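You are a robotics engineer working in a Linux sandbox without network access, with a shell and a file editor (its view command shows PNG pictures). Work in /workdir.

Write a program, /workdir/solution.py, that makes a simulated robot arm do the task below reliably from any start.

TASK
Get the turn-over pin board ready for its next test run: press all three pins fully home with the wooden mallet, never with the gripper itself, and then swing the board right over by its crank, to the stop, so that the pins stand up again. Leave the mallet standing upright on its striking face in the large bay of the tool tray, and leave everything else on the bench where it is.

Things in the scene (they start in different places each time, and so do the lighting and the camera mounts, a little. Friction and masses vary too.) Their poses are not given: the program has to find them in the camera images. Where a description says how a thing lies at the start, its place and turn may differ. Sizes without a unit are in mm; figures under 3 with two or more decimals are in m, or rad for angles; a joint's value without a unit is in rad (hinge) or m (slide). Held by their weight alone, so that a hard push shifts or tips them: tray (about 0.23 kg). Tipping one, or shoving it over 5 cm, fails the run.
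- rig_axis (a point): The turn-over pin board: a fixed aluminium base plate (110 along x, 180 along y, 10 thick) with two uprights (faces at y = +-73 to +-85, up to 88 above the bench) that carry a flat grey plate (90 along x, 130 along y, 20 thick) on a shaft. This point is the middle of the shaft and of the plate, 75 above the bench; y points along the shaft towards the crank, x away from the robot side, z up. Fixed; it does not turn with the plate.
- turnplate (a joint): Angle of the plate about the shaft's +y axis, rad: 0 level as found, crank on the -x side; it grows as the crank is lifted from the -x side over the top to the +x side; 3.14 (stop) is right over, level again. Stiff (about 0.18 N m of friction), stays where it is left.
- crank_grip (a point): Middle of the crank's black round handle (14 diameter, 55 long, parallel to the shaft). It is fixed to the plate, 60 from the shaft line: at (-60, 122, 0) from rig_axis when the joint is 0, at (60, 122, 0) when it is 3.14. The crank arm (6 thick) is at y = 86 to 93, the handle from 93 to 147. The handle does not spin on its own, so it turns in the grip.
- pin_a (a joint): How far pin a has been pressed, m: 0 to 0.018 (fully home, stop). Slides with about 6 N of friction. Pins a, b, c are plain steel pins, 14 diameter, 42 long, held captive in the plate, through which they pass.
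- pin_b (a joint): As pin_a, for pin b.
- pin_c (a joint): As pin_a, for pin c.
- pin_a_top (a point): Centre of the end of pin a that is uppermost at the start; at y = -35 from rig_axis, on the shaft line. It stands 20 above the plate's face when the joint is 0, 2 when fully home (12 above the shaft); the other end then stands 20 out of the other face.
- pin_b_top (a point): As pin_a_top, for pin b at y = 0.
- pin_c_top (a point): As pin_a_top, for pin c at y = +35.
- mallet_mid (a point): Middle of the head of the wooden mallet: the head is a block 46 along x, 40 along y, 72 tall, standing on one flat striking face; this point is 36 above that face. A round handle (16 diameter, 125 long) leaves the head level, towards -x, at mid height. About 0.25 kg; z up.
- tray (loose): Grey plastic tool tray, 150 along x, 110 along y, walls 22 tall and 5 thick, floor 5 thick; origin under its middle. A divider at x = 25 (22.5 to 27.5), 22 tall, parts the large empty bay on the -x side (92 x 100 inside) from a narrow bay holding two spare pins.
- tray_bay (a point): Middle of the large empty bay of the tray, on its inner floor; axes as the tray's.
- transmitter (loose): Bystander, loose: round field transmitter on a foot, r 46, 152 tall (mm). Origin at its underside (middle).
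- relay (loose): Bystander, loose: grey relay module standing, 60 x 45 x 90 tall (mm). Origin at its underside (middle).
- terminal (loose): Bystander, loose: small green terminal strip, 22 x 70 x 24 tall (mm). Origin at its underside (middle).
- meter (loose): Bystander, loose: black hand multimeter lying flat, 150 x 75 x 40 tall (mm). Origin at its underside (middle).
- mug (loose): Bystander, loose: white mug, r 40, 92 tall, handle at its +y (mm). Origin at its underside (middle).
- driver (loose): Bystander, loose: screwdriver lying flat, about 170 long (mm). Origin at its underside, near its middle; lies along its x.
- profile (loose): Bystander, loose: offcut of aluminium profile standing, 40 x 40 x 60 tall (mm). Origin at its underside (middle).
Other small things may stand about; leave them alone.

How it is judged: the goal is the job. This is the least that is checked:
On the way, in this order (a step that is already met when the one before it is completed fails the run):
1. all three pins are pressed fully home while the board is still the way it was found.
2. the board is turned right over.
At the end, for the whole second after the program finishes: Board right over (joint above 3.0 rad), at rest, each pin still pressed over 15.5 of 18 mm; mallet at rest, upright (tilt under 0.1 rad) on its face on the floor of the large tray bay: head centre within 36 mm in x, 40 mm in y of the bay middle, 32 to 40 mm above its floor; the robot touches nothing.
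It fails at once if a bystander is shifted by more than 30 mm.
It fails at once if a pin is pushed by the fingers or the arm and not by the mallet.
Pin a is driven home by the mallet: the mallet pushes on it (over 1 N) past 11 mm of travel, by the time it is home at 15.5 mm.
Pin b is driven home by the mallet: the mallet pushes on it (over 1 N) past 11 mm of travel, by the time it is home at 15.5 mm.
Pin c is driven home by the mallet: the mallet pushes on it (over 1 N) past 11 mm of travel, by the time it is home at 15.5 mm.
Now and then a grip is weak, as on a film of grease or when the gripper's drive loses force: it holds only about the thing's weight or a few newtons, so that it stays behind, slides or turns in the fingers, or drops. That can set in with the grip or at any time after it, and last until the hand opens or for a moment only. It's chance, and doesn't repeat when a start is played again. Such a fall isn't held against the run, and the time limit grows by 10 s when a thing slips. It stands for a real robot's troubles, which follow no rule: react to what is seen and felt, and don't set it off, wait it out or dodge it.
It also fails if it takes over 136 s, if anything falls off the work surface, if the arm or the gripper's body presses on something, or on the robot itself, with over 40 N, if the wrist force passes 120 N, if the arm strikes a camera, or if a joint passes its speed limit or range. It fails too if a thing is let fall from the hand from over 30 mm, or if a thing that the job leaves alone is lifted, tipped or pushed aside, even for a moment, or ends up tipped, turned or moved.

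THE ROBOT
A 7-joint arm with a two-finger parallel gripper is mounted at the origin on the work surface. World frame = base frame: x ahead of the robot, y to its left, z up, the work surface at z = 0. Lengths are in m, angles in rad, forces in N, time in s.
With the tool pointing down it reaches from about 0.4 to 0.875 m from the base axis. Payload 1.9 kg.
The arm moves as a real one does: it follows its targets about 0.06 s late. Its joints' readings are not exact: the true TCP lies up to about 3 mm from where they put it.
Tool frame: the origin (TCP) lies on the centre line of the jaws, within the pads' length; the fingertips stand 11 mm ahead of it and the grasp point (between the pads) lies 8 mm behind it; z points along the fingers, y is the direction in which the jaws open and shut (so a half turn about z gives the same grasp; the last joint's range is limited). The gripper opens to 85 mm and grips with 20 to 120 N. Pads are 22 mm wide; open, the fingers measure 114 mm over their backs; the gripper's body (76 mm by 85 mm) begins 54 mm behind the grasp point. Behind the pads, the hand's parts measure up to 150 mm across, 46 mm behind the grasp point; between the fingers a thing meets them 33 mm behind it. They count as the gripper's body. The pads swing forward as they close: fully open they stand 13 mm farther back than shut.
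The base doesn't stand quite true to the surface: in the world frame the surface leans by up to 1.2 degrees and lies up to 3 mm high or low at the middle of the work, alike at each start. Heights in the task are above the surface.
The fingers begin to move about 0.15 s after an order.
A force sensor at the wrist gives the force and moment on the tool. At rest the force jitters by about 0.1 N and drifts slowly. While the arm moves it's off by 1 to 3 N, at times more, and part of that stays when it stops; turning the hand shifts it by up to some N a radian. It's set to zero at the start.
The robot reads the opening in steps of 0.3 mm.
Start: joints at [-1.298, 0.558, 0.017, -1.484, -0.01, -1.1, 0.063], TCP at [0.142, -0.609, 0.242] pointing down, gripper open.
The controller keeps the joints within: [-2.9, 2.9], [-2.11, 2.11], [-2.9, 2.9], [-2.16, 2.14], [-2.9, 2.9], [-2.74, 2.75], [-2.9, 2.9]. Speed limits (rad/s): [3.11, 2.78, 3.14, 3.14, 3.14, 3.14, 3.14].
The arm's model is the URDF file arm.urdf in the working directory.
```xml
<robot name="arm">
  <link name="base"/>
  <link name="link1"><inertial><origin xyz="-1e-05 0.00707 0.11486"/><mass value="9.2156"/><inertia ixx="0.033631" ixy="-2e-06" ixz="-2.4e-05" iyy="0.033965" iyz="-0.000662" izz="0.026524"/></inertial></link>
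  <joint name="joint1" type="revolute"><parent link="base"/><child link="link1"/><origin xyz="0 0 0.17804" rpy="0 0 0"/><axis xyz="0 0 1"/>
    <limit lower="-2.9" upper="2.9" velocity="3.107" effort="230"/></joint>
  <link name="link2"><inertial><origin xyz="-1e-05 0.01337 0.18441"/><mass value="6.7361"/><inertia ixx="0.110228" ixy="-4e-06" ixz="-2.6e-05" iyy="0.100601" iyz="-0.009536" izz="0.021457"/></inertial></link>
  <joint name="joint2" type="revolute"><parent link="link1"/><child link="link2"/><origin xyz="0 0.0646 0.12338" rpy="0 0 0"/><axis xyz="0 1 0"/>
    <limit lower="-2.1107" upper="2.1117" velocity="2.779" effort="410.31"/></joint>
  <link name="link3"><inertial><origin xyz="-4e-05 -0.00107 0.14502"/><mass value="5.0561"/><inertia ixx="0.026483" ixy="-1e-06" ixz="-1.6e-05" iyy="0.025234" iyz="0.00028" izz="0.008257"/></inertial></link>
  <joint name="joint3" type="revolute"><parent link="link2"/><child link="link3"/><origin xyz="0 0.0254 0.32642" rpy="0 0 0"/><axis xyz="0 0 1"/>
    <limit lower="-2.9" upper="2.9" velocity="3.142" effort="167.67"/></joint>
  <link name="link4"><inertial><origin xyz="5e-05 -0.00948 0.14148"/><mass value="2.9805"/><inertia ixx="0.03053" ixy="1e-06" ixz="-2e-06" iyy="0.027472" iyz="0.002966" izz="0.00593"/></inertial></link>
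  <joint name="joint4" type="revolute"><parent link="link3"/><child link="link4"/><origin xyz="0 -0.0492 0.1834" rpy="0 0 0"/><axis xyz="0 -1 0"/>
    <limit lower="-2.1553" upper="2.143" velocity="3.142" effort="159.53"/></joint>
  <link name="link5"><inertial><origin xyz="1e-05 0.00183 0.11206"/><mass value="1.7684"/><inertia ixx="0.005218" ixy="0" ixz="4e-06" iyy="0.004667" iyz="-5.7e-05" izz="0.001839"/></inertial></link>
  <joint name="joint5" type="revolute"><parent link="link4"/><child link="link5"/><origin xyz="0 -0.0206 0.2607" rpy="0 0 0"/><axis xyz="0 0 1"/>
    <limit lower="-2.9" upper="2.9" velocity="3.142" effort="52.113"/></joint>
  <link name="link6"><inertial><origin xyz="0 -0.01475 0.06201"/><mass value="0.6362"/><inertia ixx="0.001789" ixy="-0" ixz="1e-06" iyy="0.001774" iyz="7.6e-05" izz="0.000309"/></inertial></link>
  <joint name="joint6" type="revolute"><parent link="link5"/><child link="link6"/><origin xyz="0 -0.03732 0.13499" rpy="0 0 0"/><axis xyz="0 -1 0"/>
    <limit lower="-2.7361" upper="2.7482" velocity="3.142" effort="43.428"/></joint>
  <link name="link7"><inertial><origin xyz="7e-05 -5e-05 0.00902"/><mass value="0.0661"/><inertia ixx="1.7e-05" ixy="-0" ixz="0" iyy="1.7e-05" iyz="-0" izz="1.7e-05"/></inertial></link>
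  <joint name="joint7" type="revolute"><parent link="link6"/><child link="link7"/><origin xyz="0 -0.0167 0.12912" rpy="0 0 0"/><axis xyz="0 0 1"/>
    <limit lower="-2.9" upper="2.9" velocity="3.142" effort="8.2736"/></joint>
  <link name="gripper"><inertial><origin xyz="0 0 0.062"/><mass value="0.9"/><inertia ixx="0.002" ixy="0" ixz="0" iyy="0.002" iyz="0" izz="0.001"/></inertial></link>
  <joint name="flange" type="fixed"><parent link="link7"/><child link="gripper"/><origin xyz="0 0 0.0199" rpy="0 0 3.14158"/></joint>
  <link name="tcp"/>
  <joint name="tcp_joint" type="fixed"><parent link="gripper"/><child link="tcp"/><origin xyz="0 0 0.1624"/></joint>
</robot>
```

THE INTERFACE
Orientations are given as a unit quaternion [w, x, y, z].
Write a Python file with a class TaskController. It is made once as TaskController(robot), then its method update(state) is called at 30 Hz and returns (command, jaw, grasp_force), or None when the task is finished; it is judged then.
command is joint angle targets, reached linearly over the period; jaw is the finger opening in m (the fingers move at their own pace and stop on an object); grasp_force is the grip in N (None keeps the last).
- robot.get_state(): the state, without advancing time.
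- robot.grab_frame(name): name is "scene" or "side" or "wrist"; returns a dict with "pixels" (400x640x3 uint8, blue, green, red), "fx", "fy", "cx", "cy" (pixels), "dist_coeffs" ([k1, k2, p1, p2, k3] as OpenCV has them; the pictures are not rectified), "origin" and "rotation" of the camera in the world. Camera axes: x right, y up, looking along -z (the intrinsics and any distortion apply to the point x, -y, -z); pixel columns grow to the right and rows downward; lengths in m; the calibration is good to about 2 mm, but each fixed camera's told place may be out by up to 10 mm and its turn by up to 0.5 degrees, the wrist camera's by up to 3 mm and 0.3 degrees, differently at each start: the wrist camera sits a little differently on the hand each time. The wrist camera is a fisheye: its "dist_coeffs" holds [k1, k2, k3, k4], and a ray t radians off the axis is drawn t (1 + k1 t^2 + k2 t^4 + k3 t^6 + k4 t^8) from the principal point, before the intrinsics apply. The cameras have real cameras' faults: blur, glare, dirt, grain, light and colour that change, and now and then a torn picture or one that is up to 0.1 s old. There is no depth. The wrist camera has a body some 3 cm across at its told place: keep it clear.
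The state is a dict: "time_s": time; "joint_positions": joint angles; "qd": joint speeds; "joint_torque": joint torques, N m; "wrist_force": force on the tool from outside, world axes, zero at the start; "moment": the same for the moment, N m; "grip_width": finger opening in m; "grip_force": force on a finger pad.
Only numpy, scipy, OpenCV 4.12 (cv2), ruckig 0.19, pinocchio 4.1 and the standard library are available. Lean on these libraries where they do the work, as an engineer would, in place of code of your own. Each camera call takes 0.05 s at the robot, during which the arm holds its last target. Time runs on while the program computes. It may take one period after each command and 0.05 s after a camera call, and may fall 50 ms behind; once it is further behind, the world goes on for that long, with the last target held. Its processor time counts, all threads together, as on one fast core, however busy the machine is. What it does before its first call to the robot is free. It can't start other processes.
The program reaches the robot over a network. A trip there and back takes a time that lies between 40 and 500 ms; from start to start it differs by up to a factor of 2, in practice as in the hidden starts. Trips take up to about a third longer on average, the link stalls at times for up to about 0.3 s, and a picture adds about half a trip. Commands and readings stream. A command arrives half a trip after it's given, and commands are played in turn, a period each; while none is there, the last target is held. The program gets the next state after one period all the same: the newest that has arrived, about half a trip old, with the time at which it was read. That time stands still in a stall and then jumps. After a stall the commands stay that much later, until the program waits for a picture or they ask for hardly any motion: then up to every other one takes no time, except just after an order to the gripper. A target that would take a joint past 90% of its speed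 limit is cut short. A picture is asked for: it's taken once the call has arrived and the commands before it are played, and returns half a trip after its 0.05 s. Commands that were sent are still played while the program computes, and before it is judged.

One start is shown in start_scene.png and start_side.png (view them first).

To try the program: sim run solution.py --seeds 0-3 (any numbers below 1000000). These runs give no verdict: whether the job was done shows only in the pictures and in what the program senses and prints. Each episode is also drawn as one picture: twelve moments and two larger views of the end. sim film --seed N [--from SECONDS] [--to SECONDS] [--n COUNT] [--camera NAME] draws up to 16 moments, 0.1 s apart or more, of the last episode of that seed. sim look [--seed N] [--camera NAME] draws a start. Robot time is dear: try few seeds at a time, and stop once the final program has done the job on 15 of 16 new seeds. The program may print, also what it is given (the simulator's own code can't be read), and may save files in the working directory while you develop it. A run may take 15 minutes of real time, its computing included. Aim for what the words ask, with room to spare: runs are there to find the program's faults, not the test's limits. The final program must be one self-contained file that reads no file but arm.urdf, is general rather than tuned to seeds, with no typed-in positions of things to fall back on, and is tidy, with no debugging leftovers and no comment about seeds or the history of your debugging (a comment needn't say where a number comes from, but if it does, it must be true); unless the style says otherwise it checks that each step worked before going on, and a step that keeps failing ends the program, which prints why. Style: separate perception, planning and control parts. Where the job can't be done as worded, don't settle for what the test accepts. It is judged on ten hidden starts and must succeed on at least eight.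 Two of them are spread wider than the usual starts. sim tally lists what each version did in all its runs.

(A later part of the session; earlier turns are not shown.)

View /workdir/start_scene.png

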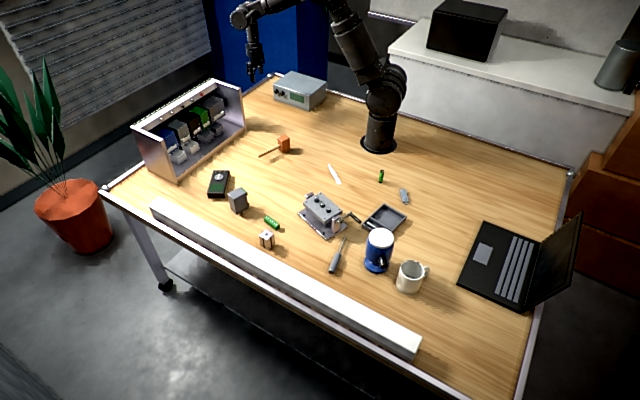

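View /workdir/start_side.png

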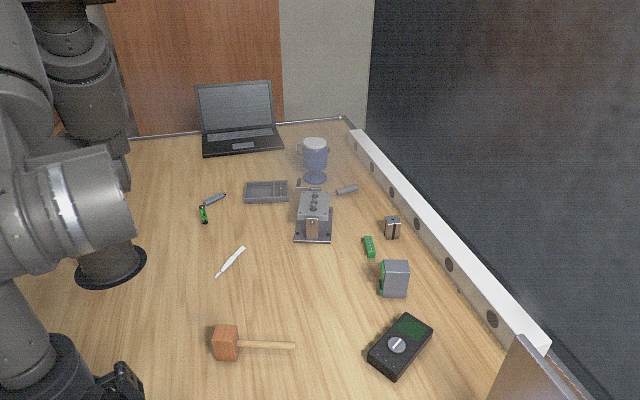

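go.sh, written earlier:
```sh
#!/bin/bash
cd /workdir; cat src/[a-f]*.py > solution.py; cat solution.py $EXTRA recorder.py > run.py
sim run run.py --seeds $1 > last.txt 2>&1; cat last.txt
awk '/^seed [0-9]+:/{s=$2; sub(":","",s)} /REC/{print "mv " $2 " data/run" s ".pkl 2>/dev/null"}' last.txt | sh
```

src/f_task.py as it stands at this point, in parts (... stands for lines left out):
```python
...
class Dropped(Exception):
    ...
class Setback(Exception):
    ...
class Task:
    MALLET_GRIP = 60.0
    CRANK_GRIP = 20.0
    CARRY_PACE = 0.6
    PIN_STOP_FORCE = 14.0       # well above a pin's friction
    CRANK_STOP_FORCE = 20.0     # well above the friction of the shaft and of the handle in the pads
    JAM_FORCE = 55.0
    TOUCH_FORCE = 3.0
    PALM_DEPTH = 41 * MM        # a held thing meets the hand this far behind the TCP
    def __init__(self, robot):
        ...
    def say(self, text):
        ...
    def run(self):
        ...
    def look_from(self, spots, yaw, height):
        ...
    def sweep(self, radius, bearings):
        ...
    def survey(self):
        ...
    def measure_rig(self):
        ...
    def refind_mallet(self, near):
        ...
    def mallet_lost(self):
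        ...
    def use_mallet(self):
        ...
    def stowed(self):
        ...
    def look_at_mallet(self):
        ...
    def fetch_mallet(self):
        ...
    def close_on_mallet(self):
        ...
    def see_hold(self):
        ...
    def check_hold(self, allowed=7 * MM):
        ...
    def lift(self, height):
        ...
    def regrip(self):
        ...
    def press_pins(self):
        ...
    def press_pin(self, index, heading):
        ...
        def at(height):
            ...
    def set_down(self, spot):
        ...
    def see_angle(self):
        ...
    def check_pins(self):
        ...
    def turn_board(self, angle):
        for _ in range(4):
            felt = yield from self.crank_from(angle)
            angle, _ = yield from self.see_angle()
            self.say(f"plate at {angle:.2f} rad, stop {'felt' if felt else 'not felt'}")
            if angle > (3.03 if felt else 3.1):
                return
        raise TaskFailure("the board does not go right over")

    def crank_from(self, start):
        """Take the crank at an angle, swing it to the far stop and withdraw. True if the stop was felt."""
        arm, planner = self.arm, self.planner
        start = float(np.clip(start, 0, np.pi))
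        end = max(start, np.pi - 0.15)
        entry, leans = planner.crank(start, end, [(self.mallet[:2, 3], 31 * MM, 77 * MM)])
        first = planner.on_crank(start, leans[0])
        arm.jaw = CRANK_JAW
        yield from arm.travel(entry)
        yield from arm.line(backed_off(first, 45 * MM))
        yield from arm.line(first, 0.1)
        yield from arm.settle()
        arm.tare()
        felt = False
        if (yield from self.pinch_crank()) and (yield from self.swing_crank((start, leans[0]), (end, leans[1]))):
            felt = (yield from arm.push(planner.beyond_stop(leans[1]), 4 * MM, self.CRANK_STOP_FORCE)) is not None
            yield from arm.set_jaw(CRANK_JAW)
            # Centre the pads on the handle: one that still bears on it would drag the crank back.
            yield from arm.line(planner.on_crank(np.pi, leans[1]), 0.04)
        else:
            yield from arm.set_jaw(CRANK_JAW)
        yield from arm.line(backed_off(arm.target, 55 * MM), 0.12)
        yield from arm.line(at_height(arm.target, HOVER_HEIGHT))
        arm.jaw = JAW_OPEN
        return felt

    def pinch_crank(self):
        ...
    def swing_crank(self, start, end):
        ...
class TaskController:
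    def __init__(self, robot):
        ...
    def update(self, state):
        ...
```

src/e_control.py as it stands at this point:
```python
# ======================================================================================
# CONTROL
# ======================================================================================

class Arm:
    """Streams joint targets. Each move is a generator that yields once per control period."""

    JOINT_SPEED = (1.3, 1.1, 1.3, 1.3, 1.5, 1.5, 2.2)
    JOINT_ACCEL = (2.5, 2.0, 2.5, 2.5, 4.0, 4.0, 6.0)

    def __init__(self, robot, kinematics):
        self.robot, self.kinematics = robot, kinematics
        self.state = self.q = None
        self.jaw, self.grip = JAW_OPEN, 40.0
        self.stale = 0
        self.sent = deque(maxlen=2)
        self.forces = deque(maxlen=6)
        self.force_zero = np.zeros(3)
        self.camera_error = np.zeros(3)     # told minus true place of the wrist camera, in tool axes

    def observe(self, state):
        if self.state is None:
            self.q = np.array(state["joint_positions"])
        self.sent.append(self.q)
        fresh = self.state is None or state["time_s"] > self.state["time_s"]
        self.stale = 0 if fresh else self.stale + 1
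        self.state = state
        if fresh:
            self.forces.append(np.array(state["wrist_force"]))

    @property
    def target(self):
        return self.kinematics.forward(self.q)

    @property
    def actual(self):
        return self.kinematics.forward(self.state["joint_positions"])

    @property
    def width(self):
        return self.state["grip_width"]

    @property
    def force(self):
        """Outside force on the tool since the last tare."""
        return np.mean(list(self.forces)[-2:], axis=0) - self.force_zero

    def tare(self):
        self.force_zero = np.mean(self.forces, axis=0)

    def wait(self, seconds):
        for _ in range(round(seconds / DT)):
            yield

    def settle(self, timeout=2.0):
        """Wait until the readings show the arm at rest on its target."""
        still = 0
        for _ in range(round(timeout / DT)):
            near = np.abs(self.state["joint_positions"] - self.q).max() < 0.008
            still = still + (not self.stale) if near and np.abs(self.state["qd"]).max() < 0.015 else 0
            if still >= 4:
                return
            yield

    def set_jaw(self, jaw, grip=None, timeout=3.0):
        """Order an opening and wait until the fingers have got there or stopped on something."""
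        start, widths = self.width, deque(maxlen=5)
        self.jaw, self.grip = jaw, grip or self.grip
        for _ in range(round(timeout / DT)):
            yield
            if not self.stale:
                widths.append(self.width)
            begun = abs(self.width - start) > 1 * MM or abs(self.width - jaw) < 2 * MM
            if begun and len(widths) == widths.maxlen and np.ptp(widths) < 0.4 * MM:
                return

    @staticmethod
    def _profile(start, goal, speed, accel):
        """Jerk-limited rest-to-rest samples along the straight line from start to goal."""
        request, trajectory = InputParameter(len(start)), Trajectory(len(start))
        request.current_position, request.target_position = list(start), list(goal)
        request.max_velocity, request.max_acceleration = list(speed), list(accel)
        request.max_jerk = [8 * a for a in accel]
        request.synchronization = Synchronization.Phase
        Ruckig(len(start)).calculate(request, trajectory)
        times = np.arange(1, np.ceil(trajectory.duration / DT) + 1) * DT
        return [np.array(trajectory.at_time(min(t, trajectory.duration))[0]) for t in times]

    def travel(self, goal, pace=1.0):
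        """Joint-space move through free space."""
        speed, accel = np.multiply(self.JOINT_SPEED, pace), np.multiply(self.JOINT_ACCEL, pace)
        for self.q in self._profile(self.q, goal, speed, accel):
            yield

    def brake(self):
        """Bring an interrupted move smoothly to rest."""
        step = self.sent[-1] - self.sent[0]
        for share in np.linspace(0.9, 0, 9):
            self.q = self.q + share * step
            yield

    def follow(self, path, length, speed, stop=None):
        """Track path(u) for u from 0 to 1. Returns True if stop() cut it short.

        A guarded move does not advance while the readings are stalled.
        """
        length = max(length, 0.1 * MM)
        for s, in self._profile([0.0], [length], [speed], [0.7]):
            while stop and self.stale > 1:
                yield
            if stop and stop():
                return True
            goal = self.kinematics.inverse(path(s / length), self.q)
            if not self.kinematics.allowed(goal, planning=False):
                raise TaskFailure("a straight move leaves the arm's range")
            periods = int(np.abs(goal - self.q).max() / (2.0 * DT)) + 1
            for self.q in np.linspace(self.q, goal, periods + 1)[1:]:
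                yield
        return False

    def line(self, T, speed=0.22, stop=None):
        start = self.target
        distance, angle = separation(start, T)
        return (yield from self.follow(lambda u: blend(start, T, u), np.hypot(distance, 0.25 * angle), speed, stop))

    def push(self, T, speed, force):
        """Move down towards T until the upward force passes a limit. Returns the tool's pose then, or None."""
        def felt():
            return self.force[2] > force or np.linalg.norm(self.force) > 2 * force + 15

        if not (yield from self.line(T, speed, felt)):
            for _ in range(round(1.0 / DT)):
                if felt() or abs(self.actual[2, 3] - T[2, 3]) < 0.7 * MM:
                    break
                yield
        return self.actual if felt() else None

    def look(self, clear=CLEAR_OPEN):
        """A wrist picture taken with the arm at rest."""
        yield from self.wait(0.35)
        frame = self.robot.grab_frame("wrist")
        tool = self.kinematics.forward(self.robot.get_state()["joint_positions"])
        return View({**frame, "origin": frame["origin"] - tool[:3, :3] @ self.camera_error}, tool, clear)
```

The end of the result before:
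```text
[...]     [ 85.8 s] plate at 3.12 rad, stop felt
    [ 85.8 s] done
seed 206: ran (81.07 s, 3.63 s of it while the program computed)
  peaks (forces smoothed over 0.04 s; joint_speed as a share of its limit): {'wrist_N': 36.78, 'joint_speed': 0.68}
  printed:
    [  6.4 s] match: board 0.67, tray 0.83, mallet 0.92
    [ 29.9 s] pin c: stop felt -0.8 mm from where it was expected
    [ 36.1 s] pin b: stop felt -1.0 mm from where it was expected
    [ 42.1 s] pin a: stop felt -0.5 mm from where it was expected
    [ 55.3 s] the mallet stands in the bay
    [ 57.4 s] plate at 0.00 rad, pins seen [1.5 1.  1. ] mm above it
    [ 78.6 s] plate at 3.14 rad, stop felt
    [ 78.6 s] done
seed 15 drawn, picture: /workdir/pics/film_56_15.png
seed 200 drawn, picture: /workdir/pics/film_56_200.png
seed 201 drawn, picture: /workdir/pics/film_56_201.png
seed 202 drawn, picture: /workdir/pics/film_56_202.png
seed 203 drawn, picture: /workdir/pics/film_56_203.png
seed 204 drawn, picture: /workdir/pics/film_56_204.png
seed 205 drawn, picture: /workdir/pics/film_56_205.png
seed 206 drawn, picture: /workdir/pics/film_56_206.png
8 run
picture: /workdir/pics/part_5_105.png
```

```bash
cd /workdir && sim film --seed 15 --from 69 --to 76.5 --n 16 --camera wrist; ./go.sh 15 | tail -8; python3 - <<'E'
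exec(open('an.py').read())
fr,log=load(15); t=log[-1][0]['time_s']; dump(log,t-12.5,t-2,4)
E
```

View /workdir/pics/part_5_105.png

```text
picture: /workdir/pics/part_6_15.png
    [ 32.9 s] pin b: stop felt -1.4 mm from where it was expected
    [ 38.6 s] pin a: stop felt -1.6 mm from where it was expected
    [ 51.9 s] the mallet stands in the bay
    [ 54.9 s] plate at -0.03 rad, pins seen [1. 1. 1.] mm above it
    [ 76.1 s] plate at 3.12 rad, stop felt
    [ 76.1 s] done
seed 15 drawn, picture: /workdir/pics/film_57_15.png
1 run
63.67 [568.4 240.2 124.8] [561.  242.3 131. ] [-4.4  1.   1.5] [0.11 0.82 0.08] w 19.0 f 1
63.80 [566.5 239.9 124. ] [567.5 241.9 127.1] [-3.9  1.4  1.9] [0.15 0.82 0.1 ] w 19.0 f 1
63.93 [566.2 239.9 123.8] [569.3 240.1 125.2] [-0.2 -0.3  0.7] [-0.06  0.27 -0.01] w 19.0 f 0
64.07 [566.2 239.9 123.8] [568.2 239.2 124.4] [-0.2  0.3  1. ] [-0.04  0.26  0.01] w 19.0 f 0
64.20 [566.2 239.9 123.8] [566.8 237.8 123.4] [ 0.1 -0.1  0.4] [-0.05  0.28 -0.  ] w 19.0 f 0
64.33 [566.2 239.9 123.8] [566.8 237.8 123.3] [-0.1  0.   0.5] [-0.05  0.27  0.01] w 16.5 f 0
64.47 [566.2 239.9 123.8] [567.4 237.8 123.7] [3.  4.7 7.2] [ 0.68 -0.71  0.37] w 13.3 f 24
64.60 [566.2 239.9 123.8] [567.4 237.8 123.7] [2.8 4.7 8. ] [ 0.72 -0.74  0.38] w 13.3 f 25
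64.73 [568.5 240.2 122.3] [567.4 237.9 123.7] [2.9 4.7 8.1] [ 0.73 -0.74  0.39] w 13.3 f 25
64.87 [571.8 240.6 119.9] [567.4 237.8 123.7] [2.9 4.9 8.1] [ 0.73 -0.74  0.39] w 13.3 f 25
65.00 [574.9 241.  117.4] [567.8 238.  123.6] [ -4.  -10.9   1.2] [-1.82  1.   -0.74] w 13.3 f 24
65.13 [577.8 241.4 114.6] [569.8 238.4 122.1] [ -6.  -16.3   4.8] [-2.64  1.23 -1.21] w 13.3 f 25
65.27 [580.5 241.7 111.7] [572.9 238.8 119.5] [ -6.1 -16.1   5.2] [-2.48  1.18 -1.24] w 13.3 f 25
65.40 [583.  242.  108.6] [575.9 239.2 116.8] [ -6.  -15.4   4.3] [-2.44  1.21 -1.24] w 13.3 f 25
65.53 [585.3 242.3 105.3] [578.8 239.5 114. ] [ -7.  -15.3   4.9] [-2.4   1.19 -1.26] w 13.3 f 26
65.67 [587.4 242.6 101.9] [581.5 239.8 111. ] [ -5.8 -15.4   5.4] [-2.35  1.15 -1.27] w 13.3 f 26
65.80 [589.2 242.8  98.4] [584.  240.1 107.9] [ -5.1 -15.2   6. ] [-2.28  1.05 -1.28] w 13.3 f 26
65.93 [590.8 243.   94.7] [586.4 240.4 104.7] [ -5.4 -14.5   6.4] [-2.21  0.9  -1.29] w 13.3 f 27
66.07 [592.2 243.2  91. ] [588.6 240.6 101.4] [ -4.3 -14.7   7. ] [-2.12  0.69 -1.29] w 13.3 f 27
66.20 [593.3 243.3  87.1] [590.6 240.8  98.1] [ -2.8 -14.    7.5] [-2.03  0.41 -1.29] w 13.3 f 27
66.33 [594.1 243.4  83.3] [592.5 241.   94.6] [ -0.6 -13.3   8.5] [-1.93  0.05 -1.29] w 13.3 f 28
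66.47 [594.3 243.5  82. ] [594.1 241.2  91.1] [  0.9 -13.3   8.9] [-1.83 -0.4  -1.31] w 13.3 f 28
66.60 [594.3 243.5  81.6] [595.5 241.4  87.6] [  4.9 -13.4   9.7] [-1.73 -0.94 -1.31] w 13.3 f 28
66.73 [594.4 243.5  81.1] [596.5 241.4  84.9] [  8.5 -10.2  10.2] [-1.35 -1.56 -1.06] w 13.3 f 28
66.87 [594.4 243.5  80.5] [596.5 241.5  84.8] [  7.3 -12.4  10.2] [-1.65 -1.36 -1.28] w 13.3 f 28
67.00 [594.4 243.5  80. ] [596.5 241.5  84.7] [  8.2 -14.   11. ] [-1.9  -1.53 -1.47] w 13.3 f 28
67.13 [594.4 243.5  79.5] [596.7 241.5  84.1] [ 9.3 -9.6 10.6] [-1.26 -1.66 -1.03] w 13.3 f 28
67.27 [594.4 243.5  78.9] [596.9 241.5  83.7] [ 9.6 -9.  10.7] [-1.21 -1.74 -1.  ] w 13.3 f 28
67.40 [594.4 243.5  78.4] [597.  241.5  83.2] [ 9.8 -8.7 10.5] [-1.13 -1.76 -0.96] w 13.3 f 28
67.53 [594.4 243.5  77.9] [597.1 241.5  82.8] [10.  -8.  10.5] [-1.06 -1.8  -0.9 ] w 13.3 f 28
67.67 [594.5 243.5  77.3] [597.3 241.5  82.3] [10.2 -7.6 10.6] [-0.98 -1.84 -0.84] w 13.3 f 28
67.80 [594.5 243.5  76.8] [597.4 241.5  81.9] [10.7 -6.9 10.7] [-0.91 -1.87 -0.8 ] w 13.3 f 28
67.93 [594.5 243.5  76.3] [597.5 241.5  81.4] [10.8 -6.3 10.6] [-0.83 -1.89 -0.74] w 13.3 f 28
68.07 [594.5 243.5  75.7] [597.6 241.5  80.9] [11.  -6.  10.5] [-0.75 -1.9  -0.69] w 13.3 f 28
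68.20 [594.5 243.5  75.2] [597.8 241.5  80.5] [11.1 -5.4 10.4] [-0.68 -1.91 -0.63] w 13.3 f 28
68.33 [594.5 243.5  74.7] [597.9 241.5  80. ] [11.1 -5.2 10.4] [-0.6  -1.91 -0.58] w 13.3 f 28
68.47 [594.5 243.5  74.1] [598.  241.6  79.5] [12.5 -5.5 10.6] [-0.69 -2.09 -0.65] w 13.3 f 28
68.60 [594.5 243.5  73.6] [598.1 241.5  79.1] [13.  -5.4 10.6] [-0.69 -2.17 -0.64] w 13.3 f 28
68.73 [594.6 243.5  73.1] [598.2 241.6  78.6] [13.4 -5.5 10.5] [-0.69 -2.24 -0.64] w 13.3 f 28
68.87 [594.6 243.5  72.5] [598.3 241.5  78.1] [13.9 -5.5 10.5] [-0.69 -2.31 -0.65] w 13.3 f 29
69.00 [594.6 243.5  72. ] [598.4 241.6  77.6] [14.4 -5.5 10.3] [-0.69 -2.36 -0.66] w 13.3 f 29
69.13 [594.6 243.5  71.5] [598.5 241.6  77.1] [14.7 -5.3 10.6] [-0.71 -2.41 -0.67] w 13.3 f 29
69.27 [594.6 243.5  70.9] [598.6 241.6  76.6] [15.2 -5.6 10.4] [-0.71 -2.44 -0.67] w 13.3 f 29
69.40 [594.6 243.5  70.4] [598.7 241.6  76.1] [15.7 -5.6 10.6] [-0.72 -2.48 -0.68] w 13.3 f 29
69.53 [594.6 243.5  69.9] [598.7 241.6  75.6] [15.7 -5.8 10.3] [-0.73 -2.5  -0.69] w 13.3 f 29
69.67 [594.6 243.5  69.3] [598.8 241.7  75.1] [15.9 -5.8 10.2] [-0.75 -2.51 -0.71] w 13.3 f 29
69.80 [594.7 243.5  68.8] [598.9 241.6  74.6] [16.1 -6.2 10.1] [-0.77 -2.53 -0.72] w 13.3 f 29
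69.93 [594.7 243.5  68.3] [599.  241.7  74.1] [16.1 -6.   9.9] [-0.8  -2.53 -0.74] w 13.3 f 29
70.07 [594.7 243.5  67.7] [599.1 241.7  73.6] [16.3 -6.2  9.6] [-0.82 -2.52 -0.76] w 13.3 f 29
70.20 [594.7 243.5  67.2] [599.1 241.7  73.1] [16.3 -6.2  9.6] [-0.85 -2.5  -0.78] w 13.3 f 29
70.33 [594.7 243.5  66.7] [599.2 241.7  72.6] [16.  -6.6  9.5] [-0.87 -2.47 -0.8 ] w 13.3 f 29
70.47 [594.7 243.5  66.1] [599.3 241.7  72. ] [15.9 -7.   9.3] [-0.9  -2.44 -0.83] w 13.3 f 29
70.60 [594.7 243.5  65.6] [599.4 241.7  71.5] [15.5 -7.1  9.4] [-0.94 -2.4  -0.84] w 13.3 f 29
70.73 [594.7 243.5  65.1] [599.4 241.7  71. ] [15.4 -7.6  9.2] [-0.98 -2.35 -0.87] w 13.3 f 29
70.87 [594.8 243.5  64.5] [599.5 241.7  70.5] [15.  -7.7  8.6] [-1.02 -2.28 -0.89] w 13.3 f 29
71.00 [594.8 243.5  64. ] [599.5 241.7  70. ] [18.7 -6.1  9. ] [-0.79 -2.83 -0.77] w 13.3 f 29
71.13 [594.8 243.5  63.5] [599.5 241.8  69.5] [18.3 -6.5  8.8] [-0.85 -2.71 -0.81] w 13.3 f 29
71.27 [594.8 243.5  62.9] [599.6 241.7  68.9] [17.9 -6.8  8.7] [-0.91 -2.63 -0.83] w 13.3 f 29
71.40 [594.8 243.5  62.4] [599.6 241.8  68.4] [16.9 -7.3  8.6] [-0.96 -2.53 -0.87] w 13.3 f 29
71.53 [594.8 243.5  61.9] [599.7 241.7  67.9] [15.4 -7.7 11.3] [-0.97 -2.58 -0.89] w 13.3 f 29
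71.67 [594.8 243.5  61.3] [599.7 241.7  67.7] [14.9 -6.8 19.6] [-0.8  -3.35 -0.81] w 13.3 f 30
71.80 [594.8 243.5  61.3] [599.8 241.7  67.6] [11.2 -7.1 26.4] [-0.75 -3.56 -0.79] w 13.3 f 31
71.93 [594.8 243.5  61.3] [599.9 241.7  67.4] [ 7.1 -7.9 34.3] [-0.74 -3.79 -0.81] w 13.3 f 32
72.07 [594.8 243.5  61.3] [600.  241.7  67.3] [ 5.6 -8.1 36.9] [-0.74 -3.88 -0.81] w 13.3 f 32
72.20 [594.8 243.5  61.3] [596.3 243.   64.2] [-0.8  0.4  0.9] [-0.04  0.38  0.  ] w 29.3 f 0
72.33 [594.8 243.5  61.3] [595.6 243.   62.8] [-0.6 -0.2  0.7] [-0.06  0.36 -0.  ] w 30.1 f 0
72.47 [594.9 243.5  63.3] [595.3 243.3  62.2] [-0.4 -0.2  0.9] [-0.08  0.35 -0.02] w 30.1 f 0
72.60 [594.9 243.5  68.6] [594.7 244.2  61.4] [-0.5 -0.   0.8] [-0.07  0.37 -0.  ] w 30.1 f 0
72.73 [595.  243.5  72.8] [594.7 244.2  61.4] [-0.4  0.   0.8] [-0.06  0.37 -0.  ] w 30.1 f 0
72.87 [594.9 243.5  73.3] [593.6 242.7  62.3] [ 9.8  4.4 -0.2] [ 0.48 -0.87  0.34] w 30.1 f 4
73.00 [591.1 243.   78.9] [593.3 240.1  67.2] [-0.7 -0.2  0.8] [-0.07  0.36 -0.01] w 30.1 f 0
73.13 [582.6 242.   91.4] [593.9 239.6  70.8] [-0.7 -0.2  0.5] [-0.07  0.34 -0.02] w 30.1 f 0
73.27 [573.6 240.8 104.6] [593.4 241.   73.6] [-0.  -0.6 -0.1] [-0.08  0.39 -0.02] w 30.1 f 0
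73.40 [566.1 239.9 115.6] [587.8 242.8  85.5] [0.  0.8 0.8] [-0.07  0.38 -0.  ] w 30.1 f 0
73.53 [564.2 239.6 118.5] [578.7 242.9 100.8] [-0.2  0.3  0. ] [-0.06  0.37 -0.  ] w 30.1 f 0
73.67 [564.2 239.6 119.4] [570.2 242.3 114. ] [-0.5  0.2  0.1] [-0.06  0.37  0.  ] w 30.1 f 0
73.80 [564.2 239.6 129.1] [565.7 242.5 121.1] [-1.  -0.2  1.2] [-0.06  0.36  0.  ] w 30.1 f 0
73.93 [564.2 239.6 151.2] [564.9 241.6 120.8] [-0.6  0.2  0.8] [-0.07  0.37 -0.  ] w 30.1 f 0
74.07 [564.2 239.6 180.1] [563.6 238.  121.8] [-0.5 -0.2 -0.3] [-0.06  0.4   0.01] w 30.1 f 0
```

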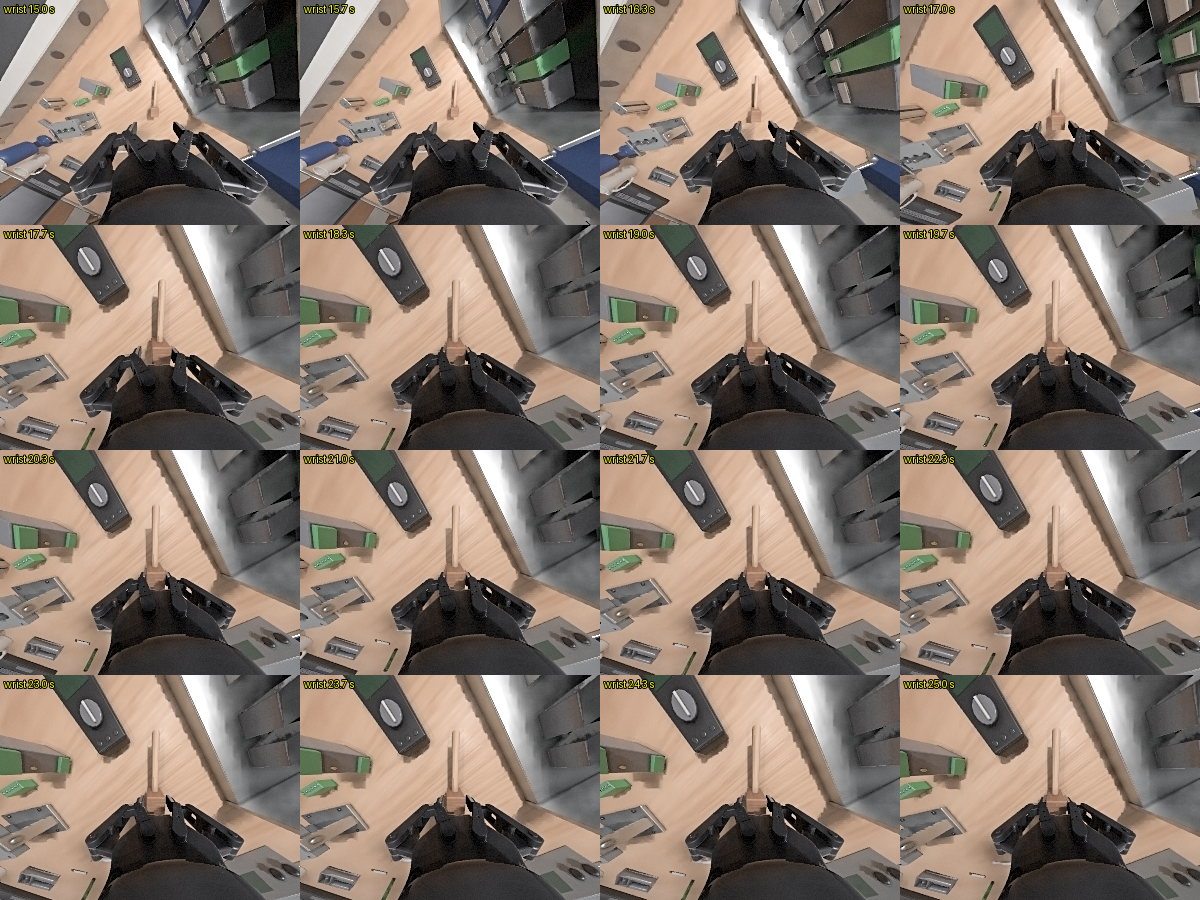

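```bash
cd /workdir && python3 - <<'E'
def sub(f,a,b):
    s=open(f).read(); assert s.count(a)==1,(f,a); open(f,'w').write(s.replace(a,b))
sub('src/f_task.py','''            yield from arm.set_jaw(CRANK_JAW)
            # Centre the pads on the handle: one that still bears on it would drag the crank back.
            yield from arm.line(planner.on_crank(np.pi, leans[1]), 0.04)
        else:
            yield from arm.set_jaw(CRANK_JAW)
''','''        yield from arm.relax()      # or a pad would spring against the handle and drag it back on the way out
        yield from arm.set_jaw(CRANK_JAW)
''')
sub('src/f_task.py','(3.03 if felt else 3.1)','(3.06 if felt else 3.1)')
sub('src/e_control.py','''    def look(self''','''    def relax(self):
        """Take the strain off the arm by moving its target to where it is being held."""
        yield from self.wait(0.5)
        yield from self.line(self.actual, 0.04)

    def look(self''')
E
./go.sh 15 | tail -8; python3 - <<'E'
exec(open('an.py').read())
fr,log=load(15); t=log[-1][0]['time_s']; dump(log,t-6,t-2,3)
E
```

```text
    [ 33.4 s] pin b: stop felt -1.8 mm from where it was expected
    [ 39.0 s] pin a: stop felt -1.8 mm from where it was expected
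    [ 52.3 s] the mallet stands in the bay
    [ 55.4 s] plate at -0.03 rad, pins seen [1. 1. 1.] mm above it
    [ 77.2 s] plate at 3.11 rad, stop felt
    [ 77.2 s] done
seed 15 drawn, picture: /workdir/pics/film_58_15.png
1 run
71.22 [594.7 243.5  65.7] [599.3 241.8  71.6] [16.3 -7.2  9.2] [-0.96 -2.47 -0.87] w 13.3 f 29
71.33 [594.7 243.5  65.3] [599.4 241.8  71.2] [16.2 -7.6  9.1] [-0.99 -2.44 -0.89] w 13.3 f 29
71.42 [594.7 243.5  64.9] [599.4 241.8  70.8] [15.8 -7.7  9. ] [-1.02 -2.4  -0.91] w 13.3 f 29
71.53 [594.8 243.5  64.5] [599.5 241.9  70.4] [15.8 -7.9  8.9] [-1.05 -2.35 -0.93] w 13.3 f 29
71.62 [594.8 243.5  64.1] [599.4 241.8  70. ] [20.4 -5.7  8.8] [-0.78 -3.02 -0.77] w 13.3 f 29
71.72 [594.8 243.5  63.7] [599.5 241.9  69.7] [19.2 -6.5  9. ] [-0.86 -2.84 -0.82] w 13.3 f 29
71.83 [594.8 243.5  63.3] [599.6 241.9  69.3] [18.9 -6.8  8.7] [-0.9  -2.77 -0.85] w 13.3 f 29
71.92 [594.8 243.5  62.9] [599.6 241.9  68.9] [18.5 -7.1  8.6] [-0.93 -2.71 -0.87] w 13.3 f 29
72.03 [594.8 243.5  62.5] [599.6 241.9  68.5] [17.9 -7.3  8.4] [-0.98 -2.64 -0.89] w 13.3 f 29
72.12 [594.8 243.5  62.1] [599.7 241.9  68.1] [17.5 -7.8  8.3] [-1.01 -2.55 -0.92] w 13.3 f 29
72.22 [594.8 243.5  61.7] [599.7 241.9  67.8] [14.1 -8.1 14.9] [-1.   -2.77 -0.93] w 13.3 f 30
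72.33 [594.8 243.5  61.3] [599.7 241.9  67.7] [15.2 -7.3 20. ] [-0.85 -3.41 -0.85] w 13.3 f 30
72.42 [594.8 243.5  61.3] [599.8 241.9  67.6] [12.6 -7.3 24.3] [-0.8  -3.54 -0.83] w 13.3 f 31
72.53 [594.8 243.5  61.3] [599.9 241.9  67.4] [ 9.3 -7.7 30.7] [-0.79 -3.74 -0.83] w 13.3 f 31
72.62 [594.8 243.5  61.3] [599.9 241.9  67.3] [ 6.6 -8.1 36.3] [-0.78 -3.92 -0.85] w 13.3 f 32
72.72 [594.8 243.5  61.3] [600.  241.9  67.3] [ 6.1 -8.3 37. ] [-0.79 -3.95 -0.85] w 13.3 f 32
72.83 [594.8 243.5  61.3] [600.  241.9  67.3] [ 6.2 -8.4 37. ] [-0.8  -3.94 -0.85] w 13.3 f 32
72.92 [595.4 243.4  61.9] [600.  241.9  67.3] [ 6.1 -8.2 37.1] [-0.79 -3.95 -0.85] w 13.3 f 32
73.03 [597.4 242.7  64.3] [599.9 241.9  67.3] [ 6.3 -8.3 37. ] [-0.8  -3.94 -0.85] w 13.3 f 32
73.12 [599.5 242.   66.7] [600.  241.9  67.3] [ 6.1 -8.4 37. ] [-0.8  -3.94 -0.85] w 13.3 f 32
73.22 [600.  241.9  67.3] [600.  241.9  67.3] [ 6.2 -8.4 37.1] [-0.8  -3.94 -0.86] w 13.3 f 32
73.33 [600.  241.9  67.3] [600.  241.9  67.3] [ 6.  -7.6 37. ] [-0.7  -3.91 -0.79] w 13.3 f 32
73.42 [600.  241.9  67.3] [600.1 241.7  67.4] [-2.1  1.2 35.6] [ 0.47 -2.63  0.14] w 13.3 f 32
73.53 [600.  241.9  67.3] [600.2 241.7  67.4] [-4.4  3.3 35.2] [ 0.76 -2.28  0.37] w 13.3 f 32
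73.62 [600.  241.9  67.3] [600.2 241.7  67.4] [-4.4  3.3 35. ] [ 0.78 -2.26  0.38] w 13.3 f 32
73.72 [600.  241.9  67.3] [599.8 241.5  66.9] [-1.  -0.1  0.1] [-0.1   0.43 -0.03] w 25.2 f 0
73.83 [600.  241.9  67.3] [599.9 241.5  66.9] [-0.4  0.2  1.1] [-0.06  0.35 -0.01] w 30.1 f 0
73.92 [599.9 241.9  67.4] [599.9 241.5  66.9] [-0.3  0.3  0.9] [-0.06  0.38 -0.  ] w 30.1 f 0
74.03 [598.7 241.7  69.1] [599.9 241.5  66.9] [-0.4  0.3  0.7] [-0.06  0.37 -0.02] w 30.1 f 0
74.12 [594.  241.2  75.9] [599.9 241.5  66.9] [-0.4  0.4  0.8] [-0.06  0.37 -0.01] w 30.1 f 0
74.22 [587.2 240.5  85.5] [599.9 241.5  66.9] [-0.4  0.3  0.6] [-0.06  0.37 -0.01] w 30.1 f 0
74.33 [580.4 239.7  95.3] [599.8 241.7  67.9] [-0.3  0.4  0.6] [-0.05  0.38  0.01] w 30.1 f 0
74.42 [573.7 239.  104.8] [596.3 237.9  72.7] [ 0.5 -0.3  0.1] [-0.07  0.39 -0.01] w 30.1 f 0
74.53 [569.4 238.5 110.9] [590.  236.3  83.2] [0.2 0.4 0.9] [-0.06  0.39 -0.  ] w 30.1 f 0
74.62 [568.4 238.4 112.3] [583.2 236.6  94.7] [ 0.1 -0.7  0.7] [-0.04  0.37 -0.  ] w 30.1 f 0
74.72 [568.4 238.4 112.5] [576.4 236.3 104.7] [ 0.1 -0.3  0.7] [-0.06  0.39 -0.  ] w 30.1 f 0
74.83 [568.4 238.4 116.5] [571.4 236.5 112.5] [-0.1 -0.2  1.8] [-0.06  0.37 -0.02] w 30.1 f 0
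74.92 [568.4 238.4 127.3] [569.7 237.3 114.9] [-0.3  0.1  1. ] [-0.06  0.37 -0.  ] w 30.1 f 0
75.03 [568.4 238.4 145. ] [569.3 237.8 114.6] [0.1 0.1 0.5] [-0.04  0.37  0.01] w 30.1 f 0
75.12 [568.4 238.4 166.6] [567.9 236.3 114.4] [ 0.1  0.1 -0.4] [-0.05  0.41 -0.  ] w 30.1 f 0
75.22 [568.4 238.4 188.2] [565.4 233.4 119.7] [-0.3 -0.  -0.6] [-0.04  0.4  -0.  ] w 30.1 f 0
```

```bash
cd /workdir && cat src/[a-f]*.py | cmp - solution.py; sim run solution.py --seeds 300-307 > v3.txt 2>&1; sim run solution.py --seeds 308-315 > v4.txt 2>&1; cat v3.txt v4.txt | sed 's/peaks (forces.*limit)//' ; sim tally | tail -2
```

```text
seed 300: ran (80.33 s, 3.66 s of it while the program computed)
  : {'wrist_N': 41.35, 'joint_speed': 0.68}
  printed:
    [  6.2 s] match: board 0.64, tray 0.80, mallet 0.84
    [ 30.2 s] pin c: stop felt -2.9 mm from where it was expected
    [ 36.4 s] pin b: stop felt -3.3 mm from where it was expected
    [ 42.5 s] pin a: stop felt -3.5 mm from where it was expected
    [ 55.5 s] the mallet stands in the bay
    [ 57.7 s] plate at 0.00 rad, pins seen [1.5 1.  2. ] mm above it
    [ 78.0 s] plate at 3.14 rad, stop felt
    [ 78.0 s] done
seed 301: ran (81.18 s, 3.71 s of it while the program computed)
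  : {'wrist_N': 43.84, 'joint_speed': 0.68}
  printed:
    [  6.5 s] match: board 0.67, tray 0.88, mallet 0.80
    [ 30.5 s] pin c: stop felt -0.4 mm from where it was expected
    [ 36.4 s] pin b: stop felt +0.2 mm from where it was expected
    [ 42.4 s] pin a: stop felt +0.6 mm from where it was expected
    [ 56.0 s] the mallet stands in the bay
    [ 58.1 s] plate at 0.00 rad, pins seen [1.5 1.5 2. ] mm above it
    [ 78.7 s] plate at 3.14 rad, stop felt
    [ 78.7 s] done
seed 302: ran (80.93 s, 3.62 s of it while the program computed)
  : {'wrist_N': 40.8, 'joint_speed': 0.68}
  printed:
    [  6.3 s] match: board 0.67, tray 0.77, mallet 0.84
    [ 30.2 s] pin c: stop felt -1.6 mm from where it was expected
    [ 36.4 s] pin b: stop felt -1.8 mm from where it was expected
    [ 42.5 s] pin a: stop felt -1.8 mm from where it was expected
    [ 56.0 s] the mallet stands in the bay
    [ 58.0 s] plate at 0.00 rad, pins seen [1.  1.5 1. ] mm above it
    [ 78.5 s] plate at 3.14 rad, stop felt
    [ 78.5 s] done
seed 303: ran (85.28 s, 3.95 s of it while the program computed)
  : {'wrist_N': 38.35, 'joint_speed': 0.68}
  printed:
    [  6.2 s] match: board 0.71, tray 0.85, mallet 0.96
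    [ 30.7 s] pin c: stop felt -7.9 mm from where it was expected
    [ 31.3 s] taking a new grip
    [ 41.7 s] pin b: stop felt -2.8 mm from where it was expected
    [ 48.0 s] pin a: stop felt -3.8 mm from where it was expected
    [ 60.4 s] the mallet stands in the bay
    [ 62.3 s] plate at -0.03 rad, pins seen [2. 2. 2.] mm above it
    [ 83.0 s] plate at 3.14 rad, stop felt
    [ 83.0 s] done
seed 304: ran (84.42 s, 3.68 s of it while the program computed)
  : {'wrist_N': 35.41, 'joint_speed': 0.68}
  printed:
    [  6.3 s] match: board 0.56, tray 0.79, mallet 0.71
    [ 33.1 s] pin c: stop felt -2.2 mm from where it was expected
    [ 39.2 s] pin b: stop felt -2.1 mm from where it was expected
    [ 45.2 s] pin a: stop felt -2.1 mm from where it was expected
    [ 57.5 s] the mallet stands in the bay
    [ 60.0 s] plate at 0.00 rad, pins seen [1. 1. 1.] mm above it
    [ 82.0 s] plate at 3.14 rad, stop felt
    [ 82.0 s] done
seed 305: ran (81.0 s, 3.69 s of it while the program computed)
  : {'wrist_N': 45.02, 'joint_speed': 0.68}
  printed:
    [  6.3 s] match: board 0.56, tray 0.77, mallet 0.86
    [ 29.6 s] pin c: stop felt -1.0 mm from where it was expected
    [ 35.6 s] pin b: stop felt -1.2 mm from where it was expected
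    [ 41.5 s] pin a: stop felt -0.8 mm from where it was expected
    [ 55.5 s] the mallet stands in the bay
    [ 57.7 s] plate at 0.00 rad, pins seen [1. 1. 1.] mm above it
    [ 78.6 s] plate at 3.14 rad, stop felt
    [ 78.6 s] done
seed 306: ran (74.43 s, 3.67 s of it while the program computed)
  : {'wrist_N': 38.12, 'joint_speed': 0.68}
  printed:
    [  6.0 s] match: board 0.64, tray 0.79, mallet 0.91
    [ 26.9 s] pin c: stop felt +1.2 mm from where it was expected
    [ 32.6 s] pin b: stop felt +0.8 mm from where it was expected
    [ 38.0 s] pin a: stop felt +1.5 mm from where it was expected
    [ 50.1 s] the mallet stands in the bay
    [ 52.1 s] plate at 0.00 rad, pins seen [1. 1. 1.] mm above it
    [ 72.2 s] plate at 3.12 rad, stop felt
    [ 72.2 s] done
seed 307: ran (79.38 s, 3.73 s of it while the program computed)
  : {'wrist_N': 38.18, 'joint_speed': 0.68}
  printed:
    [  6.1 s] match: board 0.63, tray 0.77, mallet 0.89
    [ 31.5 s] pin c: stop felt -0.9 mm from where it was expected
    [ 37.0 s] pin b: stop felt -0.4 mm from where it was expected
    [ 42.6 s] pin a: stop felt -0.3 mm from where it was expected
    [ 54.9 s] the mallet stands in the bay
    [ 56.9 s] plate at 0.00 rad, pins seen [1.5 1.  1. ] mm above it
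    [ 77.2 s] plate at 3.14 rad, stop felt
    [ 77.2 s] done
seed 300 drawn, picture: /workdir/pics/film_66_300.png
seed 301 drawn, picture: /workdir/pics/film_66_301.png
seed 302 drawn, picture: /workdir/pics/film_66_302.png
seed 303 drawn, picture: /workdir/pics/film_66_303.png
seed 304 drawn, picture: /workdir/pics/film_66_304.png
seed 305 drawn, picture: /workdir/pics/film_66_305.png
seed 306 drawn, picture: /workdir/pics/film_66_306.png
seed 307 drawn, picture: /workdir/pics/film_66_307.png
8 run
seed 308: ran (79.65 s, 3.67 s of it while the program computed)
  : {'wrist_N': 40.07, 'joint_speed': 0.68}
  printed:
    [  6.2 s] match: board 0.67, tray 0.80, mallet 0.91
    [ 30.8 s] pin c: stop felt -1.3 mm from where it was expected
    [ 36.8 s] pin b: stop felt -1.2 mm from where it was expected
    [ 42.8 s] pin a: stop felt -1.5 mm from where it was expected
    [ 54.5 s] the mallet stands in the bay
    [ 56.7 s] plate at 0.00 rad, pins seen [1. 1. 1.] mm above it
    [ 77.2 s] plate at 3.12 rad, stop felt
    [ 77.2 s] done
seed 309: ran (76.93 s, 3.66 s of it while the program computed)
  : {'wrist_N': 40.87, 'joint_speed': 0.68}
  printed:
    [  6.2 s] match: board 0.66, tray 0.80, mallet 0.79
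    [ 29.6 s] pin c: stop felt +0.1 mm from where it was expected
    [ 35.2 s] pin b: stop felt +0.9 mm from where it was expected
    [ 41.3 s] pin a: stop felt -0.2 mm from where it was expected
    [ 52.8 s] the mallet stands in the bay
    [ 55.0 s] plate at -0.03 rad, pins seen [1.  1.  1.5] mm above it
    [ 74.6 s] plate at 3.12 rad, stop felt
    [ 74.6 s] done
seed 310: ran (76.82 s, 3.73 s of it while the program computed)
  : {'wrist_N': 74.8, 'joint_speed': 0.68}
  printed:
    [  6.1 s] match: board 0.61, tray 0.80, mallet 0.95
    [ 32.3 s] pin c: stop felt -2.0 mm from where it was expected
    [ 37.8 s] pin b: stop felt -0.9 mm from where it was expected
    [ 43.7 s] pin a: stop felt -0.8 mm from where it was expected
    [ 56.0 s] the mallet stands in the bay
    [ 58.2 s] plate at 0.00 rad, pins seen [1.  1.  1.5] mm above it
    [ 74.5 s] plate at 3.14 rad, stop felt
    [ 74.5 s] done
seed 311: ran (80.91 s, 3.72 s of it while the program computed)
  : {'wrist_N': 41.15, 'joint_speed': 0.68}
  printed:
    [  6.3 s] match: board 0.61, tray 0.80, mallet 0.82
    [ 29.9 s] pin c: stop felt -1.7 mm from where it was expected
    [ 35.8 s] pin b: stop felt -1.5 mm from where it was expected
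    [ 41.8 s] pin a: stop felt -1.2 mm from where it was expected
    [ 55.1 s] the mallet stands in the bay
    [ 58.5 s] plate at -0.03 rad, pins seen [1.  1.  1.5] mm above it
    [ 78.5 s] plate at 3.12 rad, stop felt
    [ 78.5 s] done
seed 312: ran (78.33 s, 3.63 s of it while the program computed)
  : {'wrist_N': 44.87, 'joint_speed': 0.68}
  printed:
    [  6.3 s] match: board 0.68, tray 0.68, mallet 0.82
    [ 28.8 s] pin c: stop felt +0.7 mm from where it was expected
    [ 35.6 s] pin b: stop felt -0.8 mm from where it was expected
    [ 40.8 s] pin a: stop felt +1.3 mm from where it was expected
    [ 53.2 s] the mallet stands in the bay
    [ 55.3 s] plate at 0.00 rad, pins seen [1.5 1.5 1.5] mm above it
    [ 75.9 s] plate at 3.14 rad, stop felt
    [ 75.9 s] done
seed 313: ran (78.21 s, 3.64 s of it while the program computed)
  : {'wrist_N': 44.95, 'joint_speed': 0.68}
  printed:
    [  6.2 s] match: board 0.68, tray 0.85, mallet 0.96
    [ 29.5 s] pin c: stop felt -1.5 mm from where it was expected
    [ 35.3 s] pin b: stop felt -1.4 mm from where it was expected
    [ 41.0 s] pin a: stop felt -1.4 mm from where it was expected
    [ 53.6 s] the mallet stands in the bay
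    [ 55.5 s] plate at -0.03 rad, pins seen [2.  1.5 1.5] mm above it
    [ 75.9 s] plate at 3.12 rad, stop felt
    [ 75.9 s] done
seed 314: ran (77.92 s, 3.67 s of it while the program computed)
  : {'wrist_N': 58.48, 'joint_speed': 0.68}
  printed:
    [  6.3 s] match: board 0.51, tray 0.69, mallet 0.83
    [ 29.5 s] pin c: stop felt +0.1 mm from where it was expected
    [ 35.7 s] pin b: stop felt -0.3 mm from where it was expected
    [ 42.0 s] pin a: stop felt -0.6 mm from where it was expected
    [ 55.5 s] the mallet stands in the bay
    [ 58.3 s] plate at 0.00 rad, pins seen [1. 1. 1.] mm above it
    [ 75.5 s] plate at 3.14 rad, stop felt
    [ 75.5 s] done
seed 315: ran (78.36 s, 3.62 s of it while the program computed)
  : {'wrist_N': 44.08, 'joint_speed': 0.68}
  printed:
    [  6.3 s] match: board 0.63, tray 0.81, mallet 0.94
    [ 29.7 s] pin c: stop felt -1.5 mm from where it was expected
    [ 35.6 s] pin b: stop felt -1.3 mm from where it was expected
    [ 41.5 s] pin a: stop felt -1.1 mm from where it was expected
    [ 53.3 s] the mallet stands in the bay
    [ 55.8 s] plate at 0.00 rad, pins seen [1.  1.  1.5] mm above it
    [ 76.0 s] plate at 3.14 rad, stop felt
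    [ 76.0 s] done
seed 308 drawn, picture: /workdir/pics/film_74_308.png
seed 309 drawn, picture: /workdir/pics/film_74_309.png
seed 310 drawn, picture: /workdir/pics/film_74_310.png
seed 311 drawn, picture: /workdir/pics/film_74_311.png
seed 312 drawn, picture: /workdir/pics/film_74_312.png
seed 313 drawn, picture: /workdir/pics/film_74_313.png
seed 314 drawn, picture: /workdir/pics/film_74_314.png
seed 315 drawn, picture: /workdir/pics/film_74_315.png
8 run
version 19, run.py: 1 runs, on seeds 15; peak wrist force 38 N, highest fall 0 mm, largest shift of a thing to be left alone 0 mm
version 20, solution.py as it stands: 16 runs, on seeds 300-315; peak wrist force 75 N, highest fall 0 mm, largest shift of a thing to be left alone 0 mm
```

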